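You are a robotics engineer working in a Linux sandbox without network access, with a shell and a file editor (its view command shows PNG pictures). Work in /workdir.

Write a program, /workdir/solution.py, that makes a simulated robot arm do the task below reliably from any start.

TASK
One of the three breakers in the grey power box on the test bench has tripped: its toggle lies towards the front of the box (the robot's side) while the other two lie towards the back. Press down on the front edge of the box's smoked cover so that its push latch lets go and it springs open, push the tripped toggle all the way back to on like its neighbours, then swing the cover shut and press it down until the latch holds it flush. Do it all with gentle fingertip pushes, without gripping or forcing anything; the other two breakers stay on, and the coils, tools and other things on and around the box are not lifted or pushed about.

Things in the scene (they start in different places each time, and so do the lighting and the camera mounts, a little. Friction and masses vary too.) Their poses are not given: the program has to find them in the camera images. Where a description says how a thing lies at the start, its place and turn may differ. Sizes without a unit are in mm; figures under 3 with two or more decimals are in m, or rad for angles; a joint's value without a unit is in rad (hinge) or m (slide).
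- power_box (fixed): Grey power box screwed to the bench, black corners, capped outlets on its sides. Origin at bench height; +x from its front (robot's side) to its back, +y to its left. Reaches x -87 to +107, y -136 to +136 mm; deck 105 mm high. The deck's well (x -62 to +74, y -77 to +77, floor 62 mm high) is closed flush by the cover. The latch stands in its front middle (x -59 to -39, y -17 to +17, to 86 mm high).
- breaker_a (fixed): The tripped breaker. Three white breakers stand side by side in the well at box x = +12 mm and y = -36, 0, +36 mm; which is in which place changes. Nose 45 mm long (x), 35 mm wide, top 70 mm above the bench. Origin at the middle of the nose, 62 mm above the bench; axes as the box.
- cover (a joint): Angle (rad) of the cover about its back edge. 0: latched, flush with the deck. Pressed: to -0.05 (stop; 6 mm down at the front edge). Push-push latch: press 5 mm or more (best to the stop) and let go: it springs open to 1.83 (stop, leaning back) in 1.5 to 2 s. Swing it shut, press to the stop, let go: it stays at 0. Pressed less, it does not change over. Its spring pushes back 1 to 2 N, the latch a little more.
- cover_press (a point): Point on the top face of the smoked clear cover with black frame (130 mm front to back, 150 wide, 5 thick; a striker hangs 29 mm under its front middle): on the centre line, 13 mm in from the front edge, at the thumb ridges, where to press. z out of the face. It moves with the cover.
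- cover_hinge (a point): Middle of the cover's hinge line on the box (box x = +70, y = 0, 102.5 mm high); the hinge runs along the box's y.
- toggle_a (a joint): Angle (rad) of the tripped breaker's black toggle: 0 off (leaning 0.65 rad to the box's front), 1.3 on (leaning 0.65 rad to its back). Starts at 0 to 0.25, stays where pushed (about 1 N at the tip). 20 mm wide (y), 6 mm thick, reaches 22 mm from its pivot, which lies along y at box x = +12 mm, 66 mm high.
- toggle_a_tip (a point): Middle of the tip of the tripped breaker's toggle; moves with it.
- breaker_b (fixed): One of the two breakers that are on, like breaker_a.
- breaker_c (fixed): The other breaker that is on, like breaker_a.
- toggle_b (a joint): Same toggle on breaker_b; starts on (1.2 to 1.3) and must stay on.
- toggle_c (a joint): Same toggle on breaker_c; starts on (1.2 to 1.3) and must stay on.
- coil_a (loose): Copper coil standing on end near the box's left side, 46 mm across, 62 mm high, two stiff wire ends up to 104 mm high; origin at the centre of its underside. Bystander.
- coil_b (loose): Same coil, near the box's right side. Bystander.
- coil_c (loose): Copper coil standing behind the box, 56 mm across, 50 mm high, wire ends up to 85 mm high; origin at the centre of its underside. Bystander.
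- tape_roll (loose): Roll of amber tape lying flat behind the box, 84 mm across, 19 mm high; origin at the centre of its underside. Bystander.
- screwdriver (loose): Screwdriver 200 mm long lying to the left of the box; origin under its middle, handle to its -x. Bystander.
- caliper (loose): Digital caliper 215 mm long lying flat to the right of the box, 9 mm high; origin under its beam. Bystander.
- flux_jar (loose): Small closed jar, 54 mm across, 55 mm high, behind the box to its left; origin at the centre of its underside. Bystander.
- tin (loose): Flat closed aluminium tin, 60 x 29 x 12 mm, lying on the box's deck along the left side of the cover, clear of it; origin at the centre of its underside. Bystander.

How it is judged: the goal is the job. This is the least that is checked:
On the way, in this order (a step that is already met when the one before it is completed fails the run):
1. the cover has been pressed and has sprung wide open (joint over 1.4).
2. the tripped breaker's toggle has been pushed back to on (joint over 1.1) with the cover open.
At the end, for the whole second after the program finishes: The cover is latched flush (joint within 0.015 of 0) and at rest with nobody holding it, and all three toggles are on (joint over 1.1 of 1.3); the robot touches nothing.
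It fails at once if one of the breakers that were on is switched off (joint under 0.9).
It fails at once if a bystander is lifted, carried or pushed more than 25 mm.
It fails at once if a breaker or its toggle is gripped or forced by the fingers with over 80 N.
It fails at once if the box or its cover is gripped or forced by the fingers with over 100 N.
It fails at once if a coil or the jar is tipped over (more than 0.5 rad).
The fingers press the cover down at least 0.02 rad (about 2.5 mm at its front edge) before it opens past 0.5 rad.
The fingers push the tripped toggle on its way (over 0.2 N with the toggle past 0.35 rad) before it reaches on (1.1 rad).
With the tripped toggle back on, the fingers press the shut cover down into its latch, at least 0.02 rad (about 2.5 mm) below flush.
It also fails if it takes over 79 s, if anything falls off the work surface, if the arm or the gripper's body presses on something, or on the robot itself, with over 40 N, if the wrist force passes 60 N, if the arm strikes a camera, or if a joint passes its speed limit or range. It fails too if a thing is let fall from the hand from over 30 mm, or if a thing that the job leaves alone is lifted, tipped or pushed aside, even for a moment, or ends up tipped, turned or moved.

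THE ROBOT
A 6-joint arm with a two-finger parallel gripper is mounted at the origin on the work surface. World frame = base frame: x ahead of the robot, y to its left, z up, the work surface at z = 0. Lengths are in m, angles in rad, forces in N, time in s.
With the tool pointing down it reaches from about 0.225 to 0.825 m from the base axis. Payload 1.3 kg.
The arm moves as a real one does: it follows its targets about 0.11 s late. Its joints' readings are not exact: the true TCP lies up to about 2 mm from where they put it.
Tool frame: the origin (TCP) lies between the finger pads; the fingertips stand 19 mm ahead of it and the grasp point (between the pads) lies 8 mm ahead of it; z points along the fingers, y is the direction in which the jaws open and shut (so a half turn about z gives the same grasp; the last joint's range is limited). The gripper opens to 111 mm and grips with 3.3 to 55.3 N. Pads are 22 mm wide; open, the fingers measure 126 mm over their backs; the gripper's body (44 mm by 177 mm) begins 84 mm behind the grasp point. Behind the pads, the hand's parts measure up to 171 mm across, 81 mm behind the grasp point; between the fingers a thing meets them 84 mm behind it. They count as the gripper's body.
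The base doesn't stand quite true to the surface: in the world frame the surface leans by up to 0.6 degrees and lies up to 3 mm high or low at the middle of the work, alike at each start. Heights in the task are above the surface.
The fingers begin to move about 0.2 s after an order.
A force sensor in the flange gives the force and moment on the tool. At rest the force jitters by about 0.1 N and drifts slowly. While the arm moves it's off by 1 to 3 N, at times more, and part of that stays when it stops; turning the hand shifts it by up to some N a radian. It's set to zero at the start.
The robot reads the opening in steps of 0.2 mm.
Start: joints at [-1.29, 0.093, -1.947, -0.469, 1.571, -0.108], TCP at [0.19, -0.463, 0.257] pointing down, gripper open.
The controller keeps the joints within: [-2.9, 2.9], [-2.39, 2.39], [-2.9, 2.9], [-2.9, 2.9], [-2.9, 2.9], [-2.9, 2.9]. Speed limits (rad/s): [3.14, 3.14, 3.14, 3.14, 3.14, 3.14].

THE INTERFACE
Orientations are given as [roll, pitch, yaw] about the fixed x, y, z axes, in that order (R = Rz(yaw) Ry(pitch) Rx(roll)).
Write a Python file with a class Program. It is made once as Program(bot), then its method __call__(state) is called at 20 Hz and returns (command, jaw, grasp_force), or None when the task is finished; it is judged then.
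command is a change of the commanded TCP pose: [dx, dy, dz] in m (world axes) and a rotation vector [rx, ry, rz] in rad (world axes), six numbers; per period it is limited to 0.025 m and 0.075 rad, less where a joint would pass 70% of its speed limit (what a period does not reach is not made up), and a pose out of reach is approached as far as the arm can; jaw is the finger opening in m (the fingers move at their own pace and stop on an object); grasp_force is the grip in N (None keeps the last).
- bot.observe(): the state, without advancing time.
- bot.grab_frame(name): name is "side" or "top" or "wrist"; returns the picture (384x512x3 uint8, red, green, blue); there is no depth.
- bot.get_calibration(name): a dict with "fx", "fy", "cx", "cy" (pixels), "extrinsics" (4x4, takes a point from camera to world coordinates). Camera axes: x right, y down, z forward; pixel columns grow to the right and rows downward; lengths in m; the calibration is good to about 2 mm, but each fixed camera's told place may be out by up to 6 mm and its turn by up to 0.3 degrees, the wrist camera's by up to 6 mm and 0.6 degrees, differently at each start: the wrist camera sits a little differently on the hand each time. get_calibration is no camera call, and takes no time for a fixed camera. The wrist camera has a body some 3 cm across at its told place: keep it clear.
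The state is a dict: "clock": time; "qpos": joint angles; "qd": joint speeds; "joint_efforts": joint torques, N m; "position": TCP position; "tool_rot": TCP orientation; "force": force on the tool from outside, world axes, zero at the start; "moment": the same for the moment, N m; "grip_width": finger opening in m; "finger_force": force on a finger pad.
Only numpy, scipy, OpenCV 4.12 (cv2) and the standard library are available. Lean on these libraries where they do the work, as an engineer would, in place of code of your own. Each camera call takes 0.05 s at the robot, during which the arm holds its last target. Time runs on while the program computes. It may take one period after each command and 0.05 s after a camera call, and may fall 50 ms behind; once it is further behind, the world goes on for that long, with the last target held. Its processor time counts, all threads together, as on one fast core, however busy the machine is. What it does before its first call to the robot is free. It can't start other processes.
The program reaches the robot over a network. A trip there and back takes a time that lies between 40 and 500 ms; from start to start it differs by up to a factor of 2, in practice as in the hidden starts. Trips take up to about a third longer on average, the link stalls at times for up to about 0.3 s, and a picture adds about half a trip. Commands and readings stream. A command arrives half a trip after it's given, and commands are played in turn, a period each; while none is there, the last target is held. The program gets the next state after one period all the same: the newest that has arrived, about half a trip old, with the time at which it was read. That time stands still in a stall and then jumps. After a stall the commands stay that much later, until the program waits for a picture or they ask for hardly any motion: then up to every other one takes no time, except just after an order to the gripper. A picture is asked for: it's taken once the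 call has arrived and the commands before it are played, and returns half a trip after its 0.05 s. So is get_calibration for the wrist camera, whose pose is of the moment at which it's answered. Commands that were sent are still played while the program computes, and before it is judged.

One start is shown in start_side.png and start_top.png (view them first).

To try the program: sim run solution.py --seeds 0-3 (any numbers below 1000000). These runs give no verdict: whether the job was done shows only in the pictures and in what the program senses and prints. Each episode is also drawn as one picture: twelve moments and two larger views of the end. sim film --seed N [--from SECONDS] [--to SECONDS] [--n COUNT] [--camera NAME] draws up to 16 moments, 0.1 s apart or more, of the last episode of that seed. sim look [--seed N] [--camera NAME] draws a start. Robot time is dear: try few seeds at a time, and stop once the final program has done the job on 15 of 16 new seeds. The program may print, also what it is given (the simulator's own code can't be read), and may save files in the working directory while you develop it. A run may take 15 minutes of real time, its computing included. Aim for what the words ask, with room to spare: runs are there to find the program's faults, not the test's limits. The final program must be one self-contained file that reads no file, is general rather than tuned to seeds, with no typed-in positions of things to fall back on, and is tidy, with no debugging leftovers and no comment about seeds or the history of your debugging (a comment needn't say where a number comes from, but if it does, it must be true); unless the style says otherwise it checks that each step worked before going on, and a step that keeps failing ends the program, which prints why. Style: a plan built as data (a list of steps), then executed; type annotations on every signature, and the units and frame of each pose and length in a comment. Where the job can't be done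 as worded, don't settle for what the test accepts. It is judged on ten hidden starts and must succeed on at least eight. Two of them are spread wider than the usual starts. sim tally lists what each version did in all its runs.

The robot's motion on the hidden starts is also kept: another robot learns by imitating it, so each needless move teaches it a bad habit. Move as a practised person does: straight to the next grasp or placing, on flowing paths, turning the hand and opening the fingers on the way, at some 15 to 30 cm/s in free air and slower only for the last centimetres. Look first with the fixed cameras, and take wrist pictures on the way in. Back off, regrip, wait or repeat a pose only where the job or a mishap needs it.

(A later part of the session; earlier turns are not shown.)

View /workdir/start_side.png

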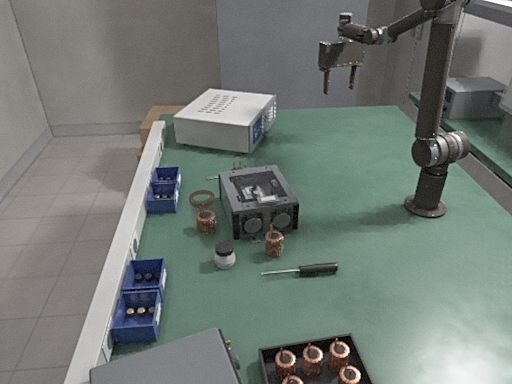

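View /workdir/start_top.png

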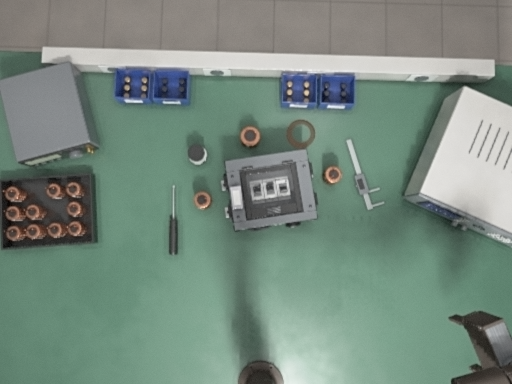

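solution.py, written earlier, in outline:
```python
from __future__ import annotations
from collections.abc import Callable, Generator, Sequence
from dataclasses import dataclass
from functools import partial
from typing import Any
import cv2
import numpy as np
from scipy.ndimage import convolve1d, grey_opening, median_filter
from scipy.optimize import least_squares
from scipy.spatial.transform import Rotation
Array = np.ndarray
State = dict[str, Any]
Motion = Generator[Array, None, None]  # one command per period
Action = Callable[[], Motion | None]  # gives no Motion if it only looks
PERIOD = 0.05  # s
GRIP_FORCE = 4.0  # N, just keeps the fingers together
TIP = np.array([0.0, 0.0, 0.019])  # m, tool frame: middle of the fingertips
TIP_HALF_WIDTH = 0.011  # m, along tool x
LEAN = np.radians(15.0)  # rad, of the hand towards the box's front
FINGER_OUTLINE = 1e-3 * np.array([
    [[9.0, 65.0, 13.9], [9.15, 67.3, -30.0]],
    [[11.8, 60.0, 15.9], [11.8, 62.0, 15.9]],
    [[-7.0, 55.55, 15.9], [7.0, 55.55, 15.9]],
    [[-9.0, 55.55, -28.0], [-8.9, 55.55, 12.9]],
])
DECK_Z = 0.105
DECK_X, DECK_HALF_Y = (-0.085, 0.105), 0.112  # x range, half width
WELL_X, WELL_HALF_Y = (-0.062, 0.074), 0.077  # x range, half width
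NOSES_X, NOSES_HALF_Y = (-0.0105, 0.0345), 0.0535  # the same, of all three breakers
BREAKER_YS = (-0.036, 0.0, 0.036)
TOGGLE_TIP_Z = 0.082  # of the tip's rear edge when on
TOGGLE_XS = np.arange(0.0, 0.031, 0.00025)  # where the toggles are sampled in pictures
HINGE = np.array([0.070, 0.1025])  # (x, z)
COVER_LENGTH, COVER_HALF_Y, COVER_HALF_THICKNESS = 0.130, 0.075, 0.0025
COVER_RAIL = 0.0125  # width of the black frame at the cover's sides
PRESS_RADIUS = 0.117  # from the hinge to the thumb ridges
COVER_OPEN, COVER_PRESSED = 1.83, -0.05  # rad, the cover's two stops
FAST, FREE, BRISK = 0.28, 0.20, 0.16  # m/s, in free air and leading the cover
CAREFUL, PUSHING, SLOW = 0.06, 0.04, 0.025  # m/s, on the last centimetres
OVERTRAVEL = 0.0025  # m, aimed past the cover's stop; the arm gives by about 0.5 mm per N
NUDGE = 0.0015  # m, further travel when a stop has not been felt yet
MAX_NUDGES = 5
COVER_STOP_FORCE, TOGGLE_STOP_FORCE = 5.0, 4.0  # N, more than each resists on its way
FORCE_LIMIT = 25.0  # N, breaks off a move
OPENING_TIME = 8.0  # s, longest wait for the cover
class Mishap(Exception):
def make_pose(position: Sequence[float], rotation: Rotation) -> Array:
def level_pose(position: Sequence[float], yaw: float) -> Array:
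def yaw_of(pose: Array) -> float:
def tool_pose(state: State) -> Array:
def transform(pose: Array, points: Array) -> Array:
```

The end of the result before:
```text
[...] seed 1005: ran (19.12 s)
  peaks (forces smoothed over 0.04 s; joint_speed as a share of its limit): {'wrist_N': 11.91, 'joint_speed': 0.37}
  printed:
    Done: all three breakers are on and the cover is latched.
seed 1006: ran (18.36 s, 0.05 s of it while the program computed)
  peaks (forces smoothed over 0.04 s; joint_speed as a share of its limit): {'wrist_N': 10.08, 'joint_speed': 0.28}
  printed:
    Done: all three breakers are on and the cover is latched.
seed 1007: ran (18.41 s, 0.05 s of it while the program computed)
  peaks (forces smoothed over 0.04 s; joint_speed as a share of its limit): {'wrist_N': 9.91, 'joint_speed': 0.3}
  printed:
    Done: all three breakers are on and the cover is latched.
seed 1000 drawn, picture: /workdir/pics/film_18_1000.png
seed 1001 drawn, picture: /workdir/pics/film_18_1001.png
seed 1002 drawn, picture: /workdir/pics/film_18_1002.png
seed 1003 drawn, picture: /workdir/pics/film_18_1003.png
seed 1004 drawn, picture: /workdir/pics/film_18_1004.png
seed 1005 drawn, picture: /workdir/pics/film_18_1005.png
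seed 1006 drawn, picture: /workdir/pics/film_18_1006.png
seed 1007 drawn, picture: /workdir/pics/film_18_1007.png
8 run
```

```bash
cd /workdir; cat > ends.py <<'E'
import cv2,numpy as np,sys
im=[cv2.imread(f)[675:1125,:600] for f in sys.argv[1:]]
cv2.imwrite('z.png',np.vstack([np.hstack(im[i:i+4]) for i in range(0,len(im),4)]))
E
python ends.py pics/film_18_*; p=$(sim film --seed 1003 --from 11 --to 17 --n 16 --camera side | awk '{print $2}'); cp $p z2.png
```

View /workdir/z.png

View /workdir/z2.png

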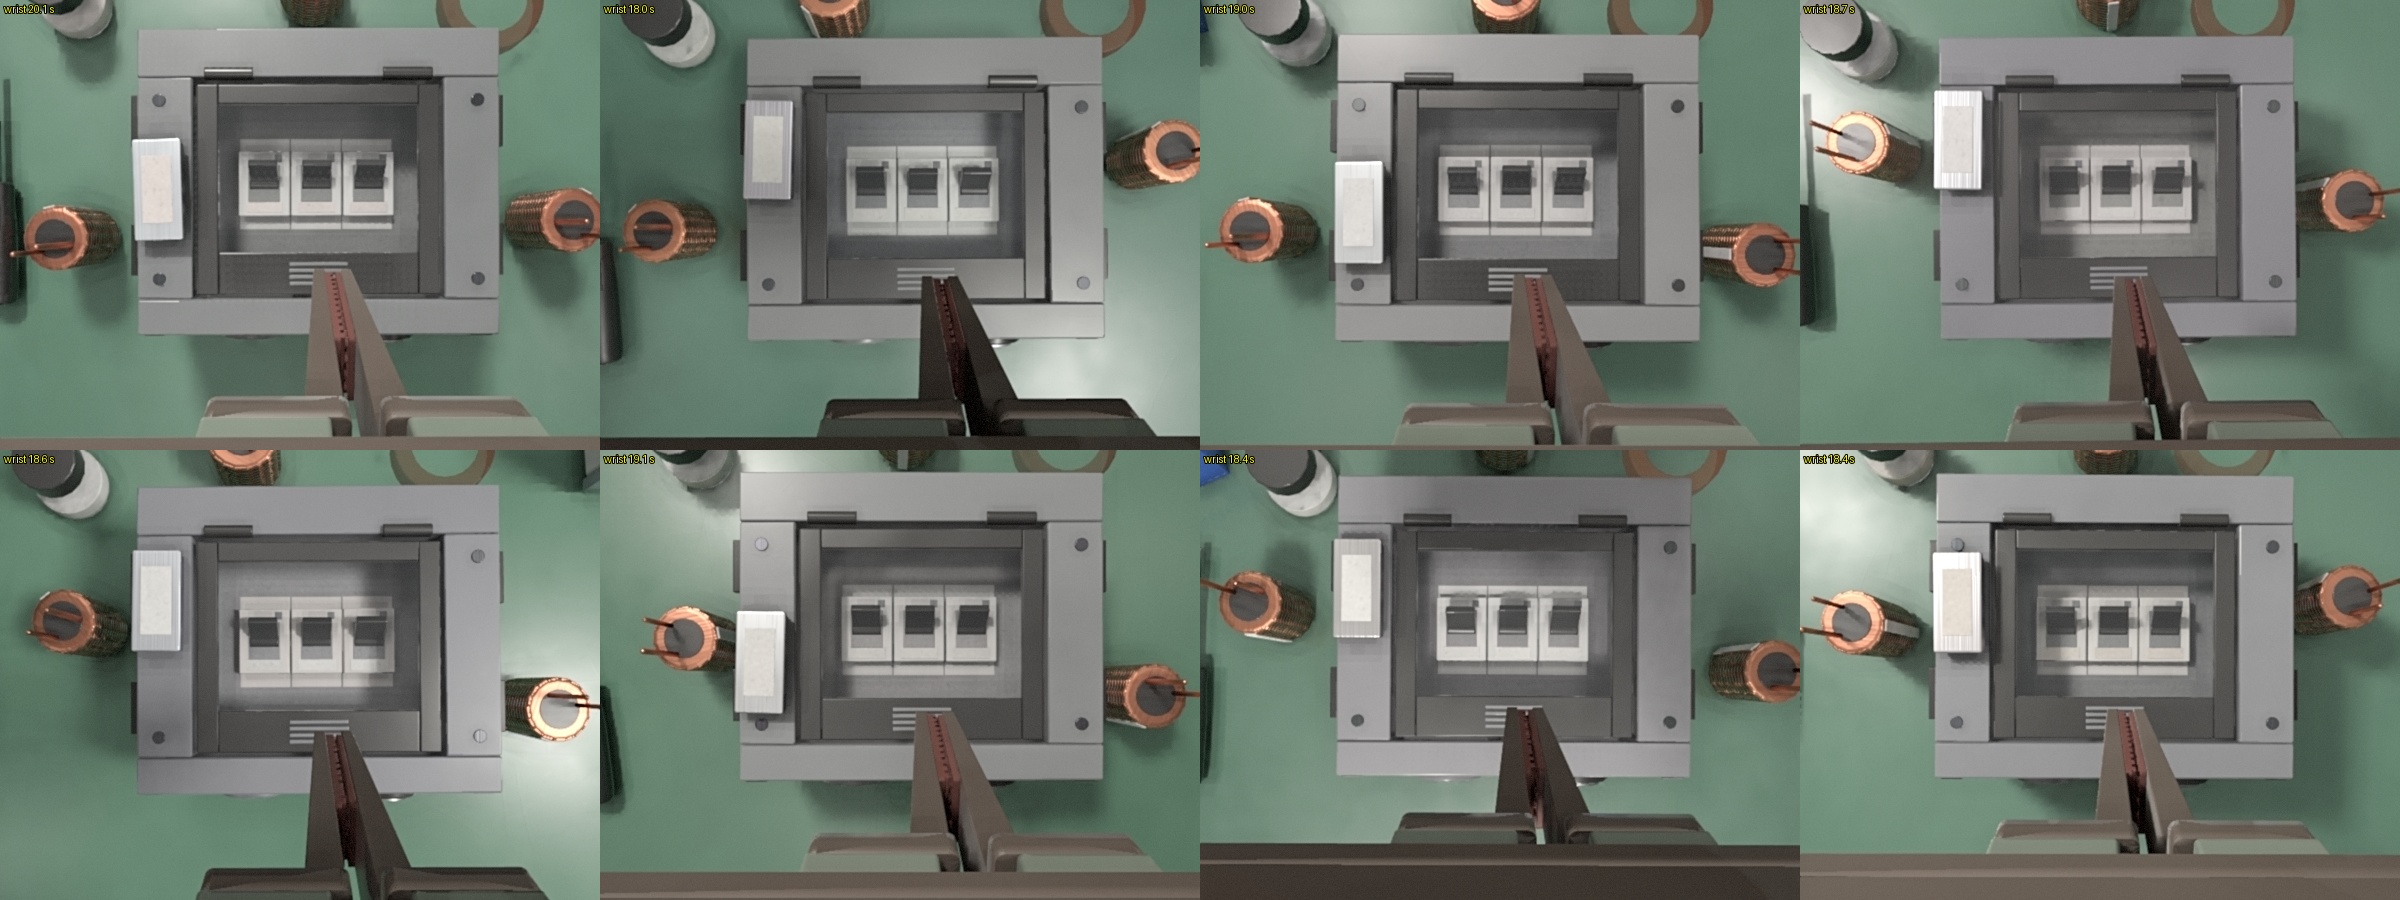

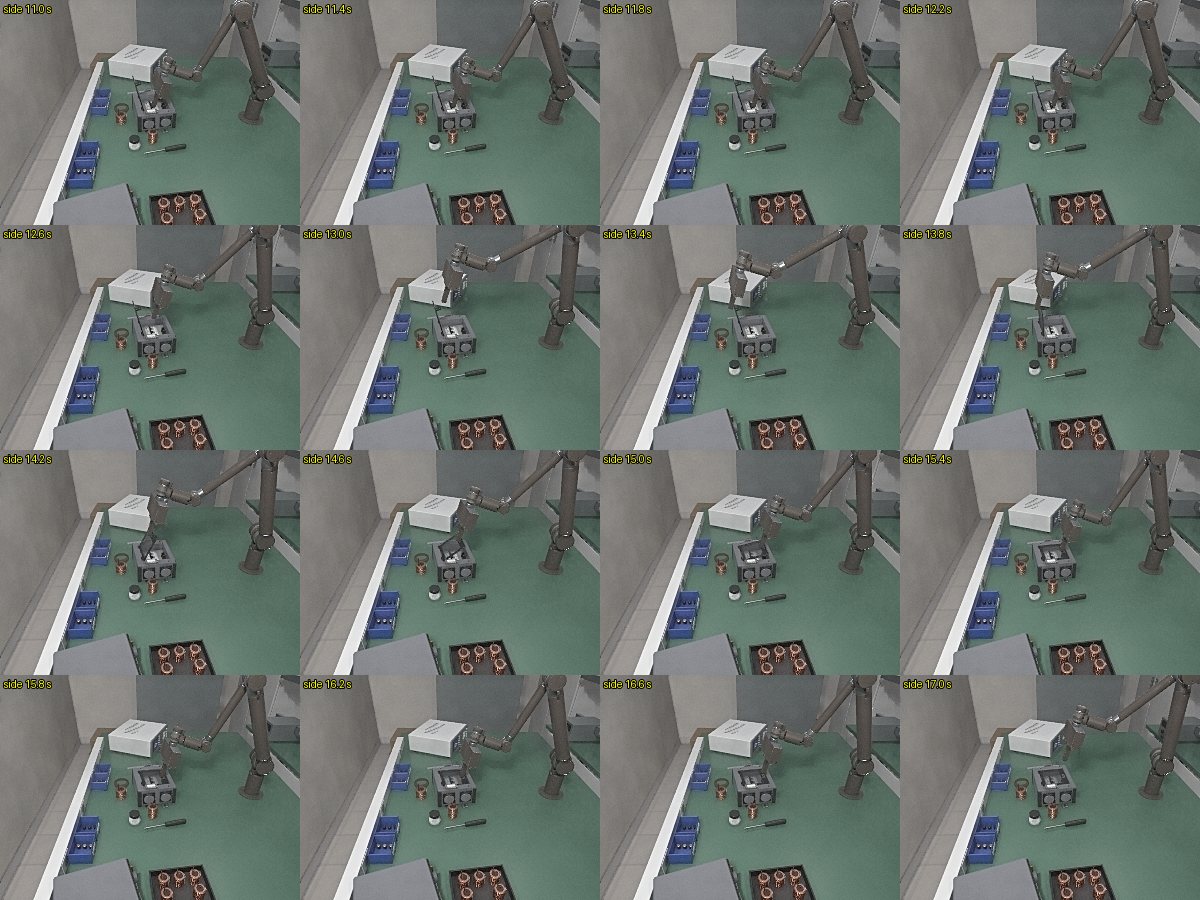

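```bash
cd /workdir; for s in $(seq 2000 2149); do p=$(sim look --seed $s --camera top | awk '{print $2}'); mv $p looks/top_$s.png; done; cat > t10.py <<'E'
from solution import *
import pickle,glob
cal=pickle.load(open(glob.glob('data/p*')[0],'rb'))['top'][1]
r=[]
for s in range(2000,2150):
    v=View.of(cv2.imread(f'looks/top_{s}.png')[...,::-1],cal,cal['extrinsics'])
    B,sc=match_box(v,np.arange(0.12,0.98,0.005),np.arange(-0.55,0.55,0.005),np.radians(np.arange(-80.,81,5)))
    r.append((s,B[0,3],B[1,3],np.degrees(yaw_of(B)),sc,v.image.mean()))
r=np.array(r);np.set_printoptions(precision=3,suppress=True)
for c in range(1,6): print(c,r[r[:,c].argmin()],r[r[:,c].argmax()])
E
python t10.py
```

```text
1 [2059.       0.445    0.165   40.       1.337  123.977] [2053.       0.63     0.1      5.       1.344  119.198]
2 [2081.       0.475   -0.115  -20.       1.33   127.528] [2059.       0.445    0.165   40.       1.337  123.977]
3 [2011.       0.535    0.01   -35.       1.323  124.105] [2039.       0.53     0.125   40.       1.233  114.567]
4 [2013.       0.53    -0.055   10.       1.218  114.866] [2050.       0.515    0.1     -5.       1.496  134.276]
5 [2038.       0.47     0.055  -25.       1.363  106.939] [2113.       0.49     0.055   25.       1.317  138.042]
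```

```bash
cd /workdir; for s in 2059 2053 2081 2011 2039 2013 2038 2113; do sim run solution.py --seeds $s | grep -v '^1 run'; done; python ends.py $(ls pics/film_*_2???.png); sim tally
```

View /workdir/z.png

```text
seed 2059: ran (18.31 s, 0.06 s of it while the program computed)
  peaks (forces smoothed over 0.04 s; joint_speed as a share of its limit): {'wrist_N': 9.9, 'joint_speed': 0.39}
  printed:
    Done: all three breakers are on and the cover is latched.
seed 2059 drawn, picture: /workdir/pics/film_19_2059.png
seed 2053: ran (19.64 s, 0.05 s of it while the program computed)
  peaks (forces smoothed over 0.04 s; joint_speed as a share of its limit): {'wrist_N': 9.98, 'joint_speed': 0.31}
  printed:
    Done: all three breakers are on and the cover is latched.
seed 2053 drawn, picture: /workdir/pics/film_20_2053.png
seed 2081: ran (18.61 s, 0.05 s of it while the program computed)
  peaks (forces smoothed over 0.04 s; joint_speed as a share of its limit): {'wrist_N': 18.9, 'joint_speed': 0.41}
  printed:
    Done: all three breakers are on and the cover is latched.
seed 2081 drawn, picture: /workdir/pics/film_21_2081.png
seed 2011: ran (18.6 s, 0.05 s of it while the program computed)
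  peaks (forces smoothed over 0.04 s; joint_speed as a share of its limit): {'wrist_N': 9.8, 'joint_speed': 0.3}
  printed:
    Done: all three breakers are on and the cover is latched.
seed 2011 drawn, picture: /workdir/pics/film_22_2011.png
seed 2039: ran (18.92 s, 0.05 s of it while the program computed)
  peaks (forces smoothed over 0.04 s; joint_speed as a share of its limit): {'wrist_N': 9.62, 'joint_speed': 0.31}
  printed:
    Done: all three breakers are on and the cover is latched.
seed 2039 drawn, picture: /workdir/pics/film_23_2039.png
seed 2013: ran (18.42 s, 0.05 s of it while the program computed)
  peaks (forces smoothed over 0.04 s; joint_speed as a share of its limit): {'wrist_N': 11.37, 'joint_speed': 0.31}
  printed:
    Done: all three breakers are on and the cover is latched.
seed 2013 drawn, picture: /workdir/pics/film_24_2013.png
seed 2038: ran (19.27 s, 0.05 s of it while the program computed)
  peaks (forces smoothed over 0.04 s; joint_speed as a share of its limit): {'wrist_N': 10.27, 'joint_speed': 0.37}
  printed:
    Done: all three breakers are on and the cover is latched.
seed 2038 drawn, picture: /workdir/pics/film_25_2038.png
seed 2113: ran (19.37 s, 0.05 s of it while the program computed)
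  peaks (forces smoothed over 0.04 s; joint_speed as a share of its limit): {'wrist_N': 10.93, 'joint_speed': 0.37}
  printed:
    Done: all three breakers are on and the cover is latched.
seed 2113 drawn, picture: /workdir/pics/film_26_2113.png
version 1, probe.py: 2 runs, on seeds 0-1; peak wrist force 2 N, highest fall 0 mm, largest shift of a thing to be left alone 0 mm
version 2, ex.py: 2 runs, on seeds 1-2; peak wrist force 14 N, highest fall 0 mm, largest shift of a thing to be left alone 0 mm
version 3, dbg.py: 2 runs, on seeds 3-4; peak wrist force 14 N, highest fall 0 mm, largest shift of a thing to be left alone 0 mm
version 4, dbg.py: 4 runs, on seeds 20-21,35,38; peak wrist force 10 N, highest fall 0 mm, largest shift of a thing to be left alone 0 mm
version 5, solution.py as it stands: 16 runs, on seeds 1000-1007,2011,2013,2038-2039,2053,2059,2081,2113; peak wrist force 19 N, highest fall 0 mm, largest shift of a thing to be left alone 0 mm
```

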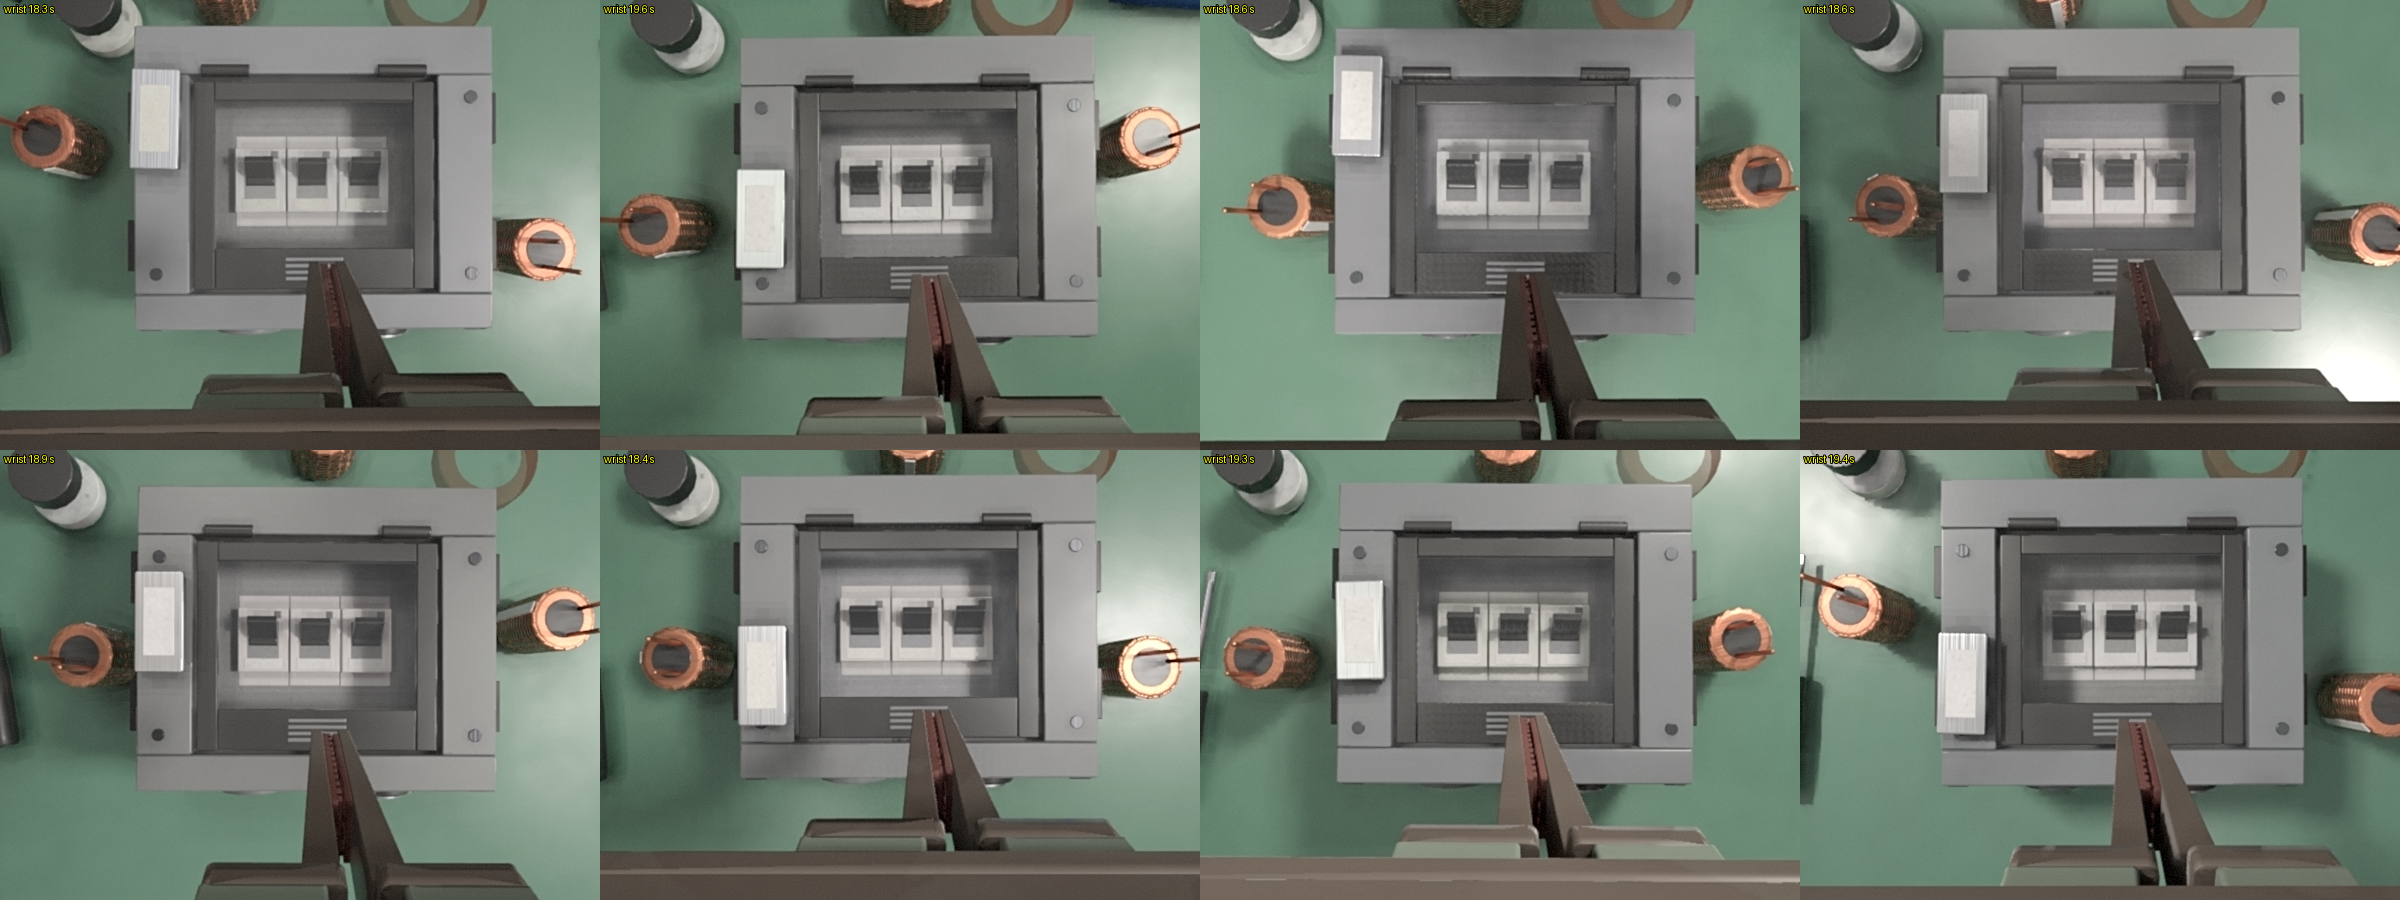

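```bash
cd /workdir; p=$(sim film --seed 2081 --from 9.3 --to 12.3 --n 16 --camera wrist | awk '{print $2}'); q=$(sim film --seed 2081 --from 12.3 --to 16.8 --n 16 --camera wrist | awk '{print $2}'); python -c "
import cv2,numpy as np
cv2.imwrite('z.png',np.vstack([cv2.imread('$p'),cv2.imread('$q')]))"; sed -n '255,420p' solution.py
```

View /workdir/z.png

```text
    for angle in np.arange(0.0, COVER_OPEN + 0.1, 0.02):
        pixels = cover_pixels(view, box, angle, radii, np.r_[ys, -ys])
        shade, seen = view.shades(pixels), view.shows(pixels)[::2]
        darker = np.clip((shade[::2] - shade[1::2]) / 0.2, -1.0, 1.0)
        fits.append((darker[seen].sum() / max(seen.sum(), 40), angle))
    score, angle = max(fits)
    return bool(score > 0.5 and angle > 1.5)


def lies_flush(view: View, latched: View, box: Array) -> bool:
    """Whether the front of the cover's frame looks as in the view of it latched, not raised."""
    radii = np.arange(0.098, COVER_LENGTH, 0.0007)  # m, from the hinge
    ys = np.arange(-COVER_HALF_Y, COVER_HALF_Y, 0.0007)  # m, box frame
    beside_fingers = abs(ys) > 0.014

    def detail(source: View, pose: Array, angle: float) -> Array:
        shade = source.shades(cover_pixels(source, pose, angle, radii, ys))
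        return (shade - cv2.GaussianBlur(shade, (0, 0), 4.0))[beside_fingers].ravel()

    reference = detail(latched, box, 0.0)
    refitted, _ = fit_box(view, box)  # the arm may still have been creeping for this picture
    score, angle = max((np.corrcoef(reference, detail(view, refitted, angle))[0, 1], angle)
                       for angle in np.arange(0.0, 0.3, 0.02))
    return bool(score > 0.4 and angle < 0.03)


def toggle_shades(view: View, box: Array) -> Array:
    """Per breaker, the shade along its middle at TOGGLE_XS, with thin glints taken out."""
    # m, box frame: a strip 10 mm wide over each toggle
    strips = (grid(TOGGLE_XS, y + np.linspace(-0.005, 0.005, 9), TOGGLE_TIP_Z) for y in BREAKER_YS)
    shades = [view.shades(view.project(transform(box, strip))).mean(axis=1) for strip in strips]
    return grey_opening(shades, size=(1, 13))


def toggle_leans(view: View, box: Array) -> Array:
    """Per breaker, how much darker the front of its slot is than the back: positive if off."""
    shades = toggle_shades(view, box)
    # Stretches of box x (m) that only an off toggle, and only an on toggle, covers.
    front, back = abs(TOGGLE_XS - 0.0035) < 0.002, abs(TOGGLE_XS - 0.020) < 0.003
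    return shades[:, back].mean(axis=1) - shades[:, front].mean(axis=1)


def toggle_reaches(view: View, box: Array) -> Array:
    """Per breaker, the x (m, box frame) at which its black toggle ends towards the back."""
    shades = median_filter(toggle_shades(view, box), size=(1, 33), mode="nearest")
    gap = 8  # samples between the two sides of an edge
    return TOGGLE_XS[np.argmax(shades[:, gap:] - shades[:, :-gap], axis=1) + gap // 2]


# ---------------------------------------------------------------- paths

@dataclass(frozen=True)
class Waypoint:
    """A place for the middle of the fingertips, and the speed on the way to it."""
    x: float  # m, box frame
    z: float  # m, box frame
    speed: float  # m/s
    at_breaker: bool = False  # in line with the tripped breaker, else with the box's middle


# The leaning fingertips have a low edge towards the robot (heel) and a far edge (toe).
TO_TOE = TIP_HALF_WIDTH * np.array([np.cos(LEAN), np.sin(LEAN)])  # m, box frame (x, z)
ALONG_FINGERS = np.array([np.sin(LEAN), -np.cos(LEAN)])  # unit vector, box frame (x, z)
LOOKOUT = Waypoint(-0.045, 0.205, FAST)  # sees the whole deck, outside the cover's swing


def heel_at(point: Array, speed: float) -> Waypoint:
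    """Puts the heel at (x, z) (m, box frame)."""
    return Waypoint(*(point + TO_TOE), speed)


def toe_at(point: Sequence[float], speed: float) -> Waypoint:
    """Puts the toe at (x, z) (m, box frame), in line with the tripped breaker."""
    return Waypoint(*(np.array(point) - TO_TOE), speed, at_breaker=True)


def over_ridges(height: float, speed: float) -> Waypoint:
    """Puts the heel a height (m) above the thumb ridges of the flush cover."""
    return heel_at(cover_point(0.0, PRESS_RADIUS) + (0.0, height), speed)


def swing_path() -> list[Waypoint]:
    """Drop behind the open cover's edge and lead it round until it is nearly shut.

    The side of the fingertips draws the edge until the cover is parallel to the fingers;
    from there on the heel rides on the thumb ridges.
    """
    parallel = np.pi / 2 - LEAN  # rad
    edge = cover_point(COVER_OPEN, COVER_LENGTH)  # m, box frame
    hook, behind = 0.018, np.array([0.009, 0.0])  # m: overlap with the edge, gap to it
    path = [heel_at(edge + behind - hook * ALONG_FINGERS, FAST),
            heel_at(edge + behind + hook * ALONG_FINGERS, BRISK),
            heel_at(edge + hook * ALONG_FINGERS, CAREFUL)]
    for angle, overlap in np.linspace((COVER_OPEN, hook),
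                                      (parallel, COVER_LENGTH - PRESS_RADIUS), 6)[1:]:
        path.append(heel_at(cover_point(angle, COVER_LENGTH) + overlap * ALONG_FINGERS, BRISK))
    return path + [heel_at(cover_point(angle, PRESS_RADIUS), BRISK)
                   for angle in np.linspace(parallel, 0.2, 12)[1:]]


def flowing(points: Array, speeds: Array, blend: float) -> Array:
    """Positions (m), one per period, along a polyline, its corners blended over blend (s)."""
    times = np.r_[0.0, np.cumsum(np.linalg.norm(np.diff(points, axis=0), axis=1) / speeds)]
    margin = round(blend / PERIOD / 2)
    clock = PERIOD * np.arange(1 - margin, np.ceil(times[-1] / PERIOD) + margin + 1)
    track = np.column_stack([np.interp(clock, times, axis) for axis in points.T])
    window = np.hanning(2 * margin + 3)[1:-1]
    return convolve1d(track, window / window.sum(), axis=0, mode="nearest")


# ---------------------------------------------------------------- the plan and its execution

@dataclass(frozen=True)
class Step:
    """Actions, then a check that raises a Mishap unless the step has worked."""
    name: str
    actions: Sequence[Action]
    check: Action
    escape: Sequence[Action] = ()  # takes the hand clear if an action is broken off
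    retry: Sequence[Action] = ()  # the actions of later tries, where they differ
    tries: int = 3


class Program:
    """Builds the plan, then plays it one command per call."""

    def __init__(self, bot: Any) -> None:
        self.bot = bot
        self.state: State = bot.observe()
        self.target = tool_pose(self.state)  # commanded tool pose; m, world frame
        self.idle_force = np.zeros(3)  # N, world frame: the reading without contact
        self.lens: dict[str, Any] = {}  # of the wrist camera
        self.mount = np.eye(4)  # wrist camera; m, tool frame
        self.box = np.eye(4)  # m, world frame
        self.tripped = 0  # index into BREAKER_YS
        self.latched_view: View | None = None  # the shut cover, from the lookout
        self.commands = self.execute(self.build_plan())

    def __call__(self, state: State) -> tuple[Array, float, float] | None:
        self.state = state
        command = next(self.commands, None)
        return None if command is None else (command, 0.0, GRIP_FORCE)

    def build_plan(self) -> list[Step]:
        """The job as a list of steps. Coordinates are (x, z) in m, box frame."""
        down, backward = np.array([0.0, 0.0, -1.0]), np.array([1.0, 0.0, 0.0])  # box frame
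        approach = [partial(self.move, [LOOKOUT], blend=0.7), partial(self.settle, 0.35)]
        back_out = partial(self.move, [LOOKOUT])

        # The same press both frees and latches the cover.
        press = [over_ridges(0.002, CAREFUL),
                 over_ridges(PRESS_RADIUS * COVER_PRESSED - OVERTRAVEL, SLOW)]
        feel_and_let_go = [partial(self.feel_stop, down, COVER_STOP_FORCE),
                           partial(self.move, [over_ridges(0.004, CAREFUL), LOOKOUT])]

        # The fingers go down between the latch and the toggle, and push just under its tip.
        push = [toe_at((-0.014, 0.108), FREE), toe_at((-0.011, 0.079), CAREFUL),
                toe_at((0.010, 0.080), PUSHING), toe_at((0.0208, 0.081), SLOW)]
        feel_toggle = partial(self.feel_stop, backward, TOGGLE_STOP_FORCE)
        leave_well = [toe_at((0.013, 0.088), CAREFUL), toe_at((0.011, 0.115), BRISK)]

        # The way to the back of the open cover leads over its striker.
        shut = [Waypoint(0.020, 0.228, FAST), Waypoint(0.062, 0.260, FAST), *swing_path(), *press]

        return [
            Step("find the box", [], self.locate_box),
```

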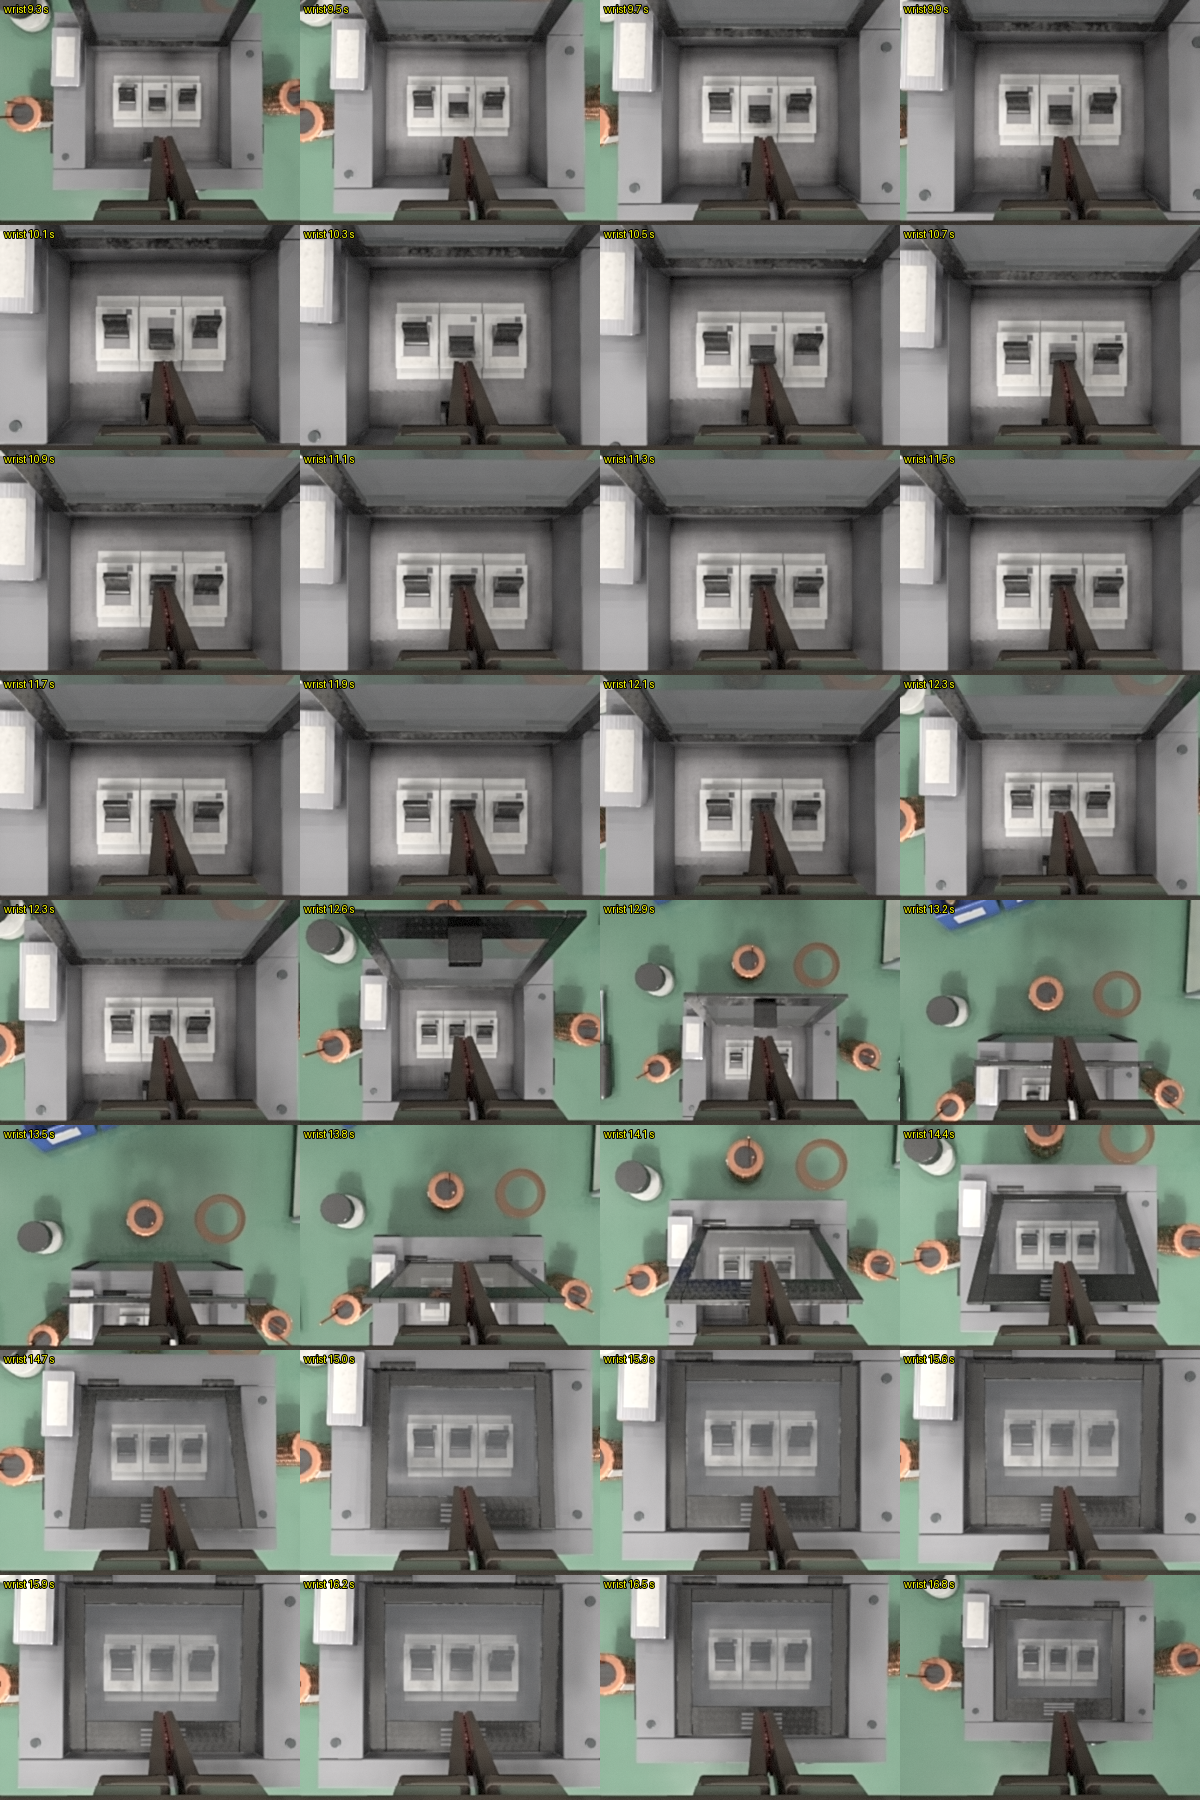

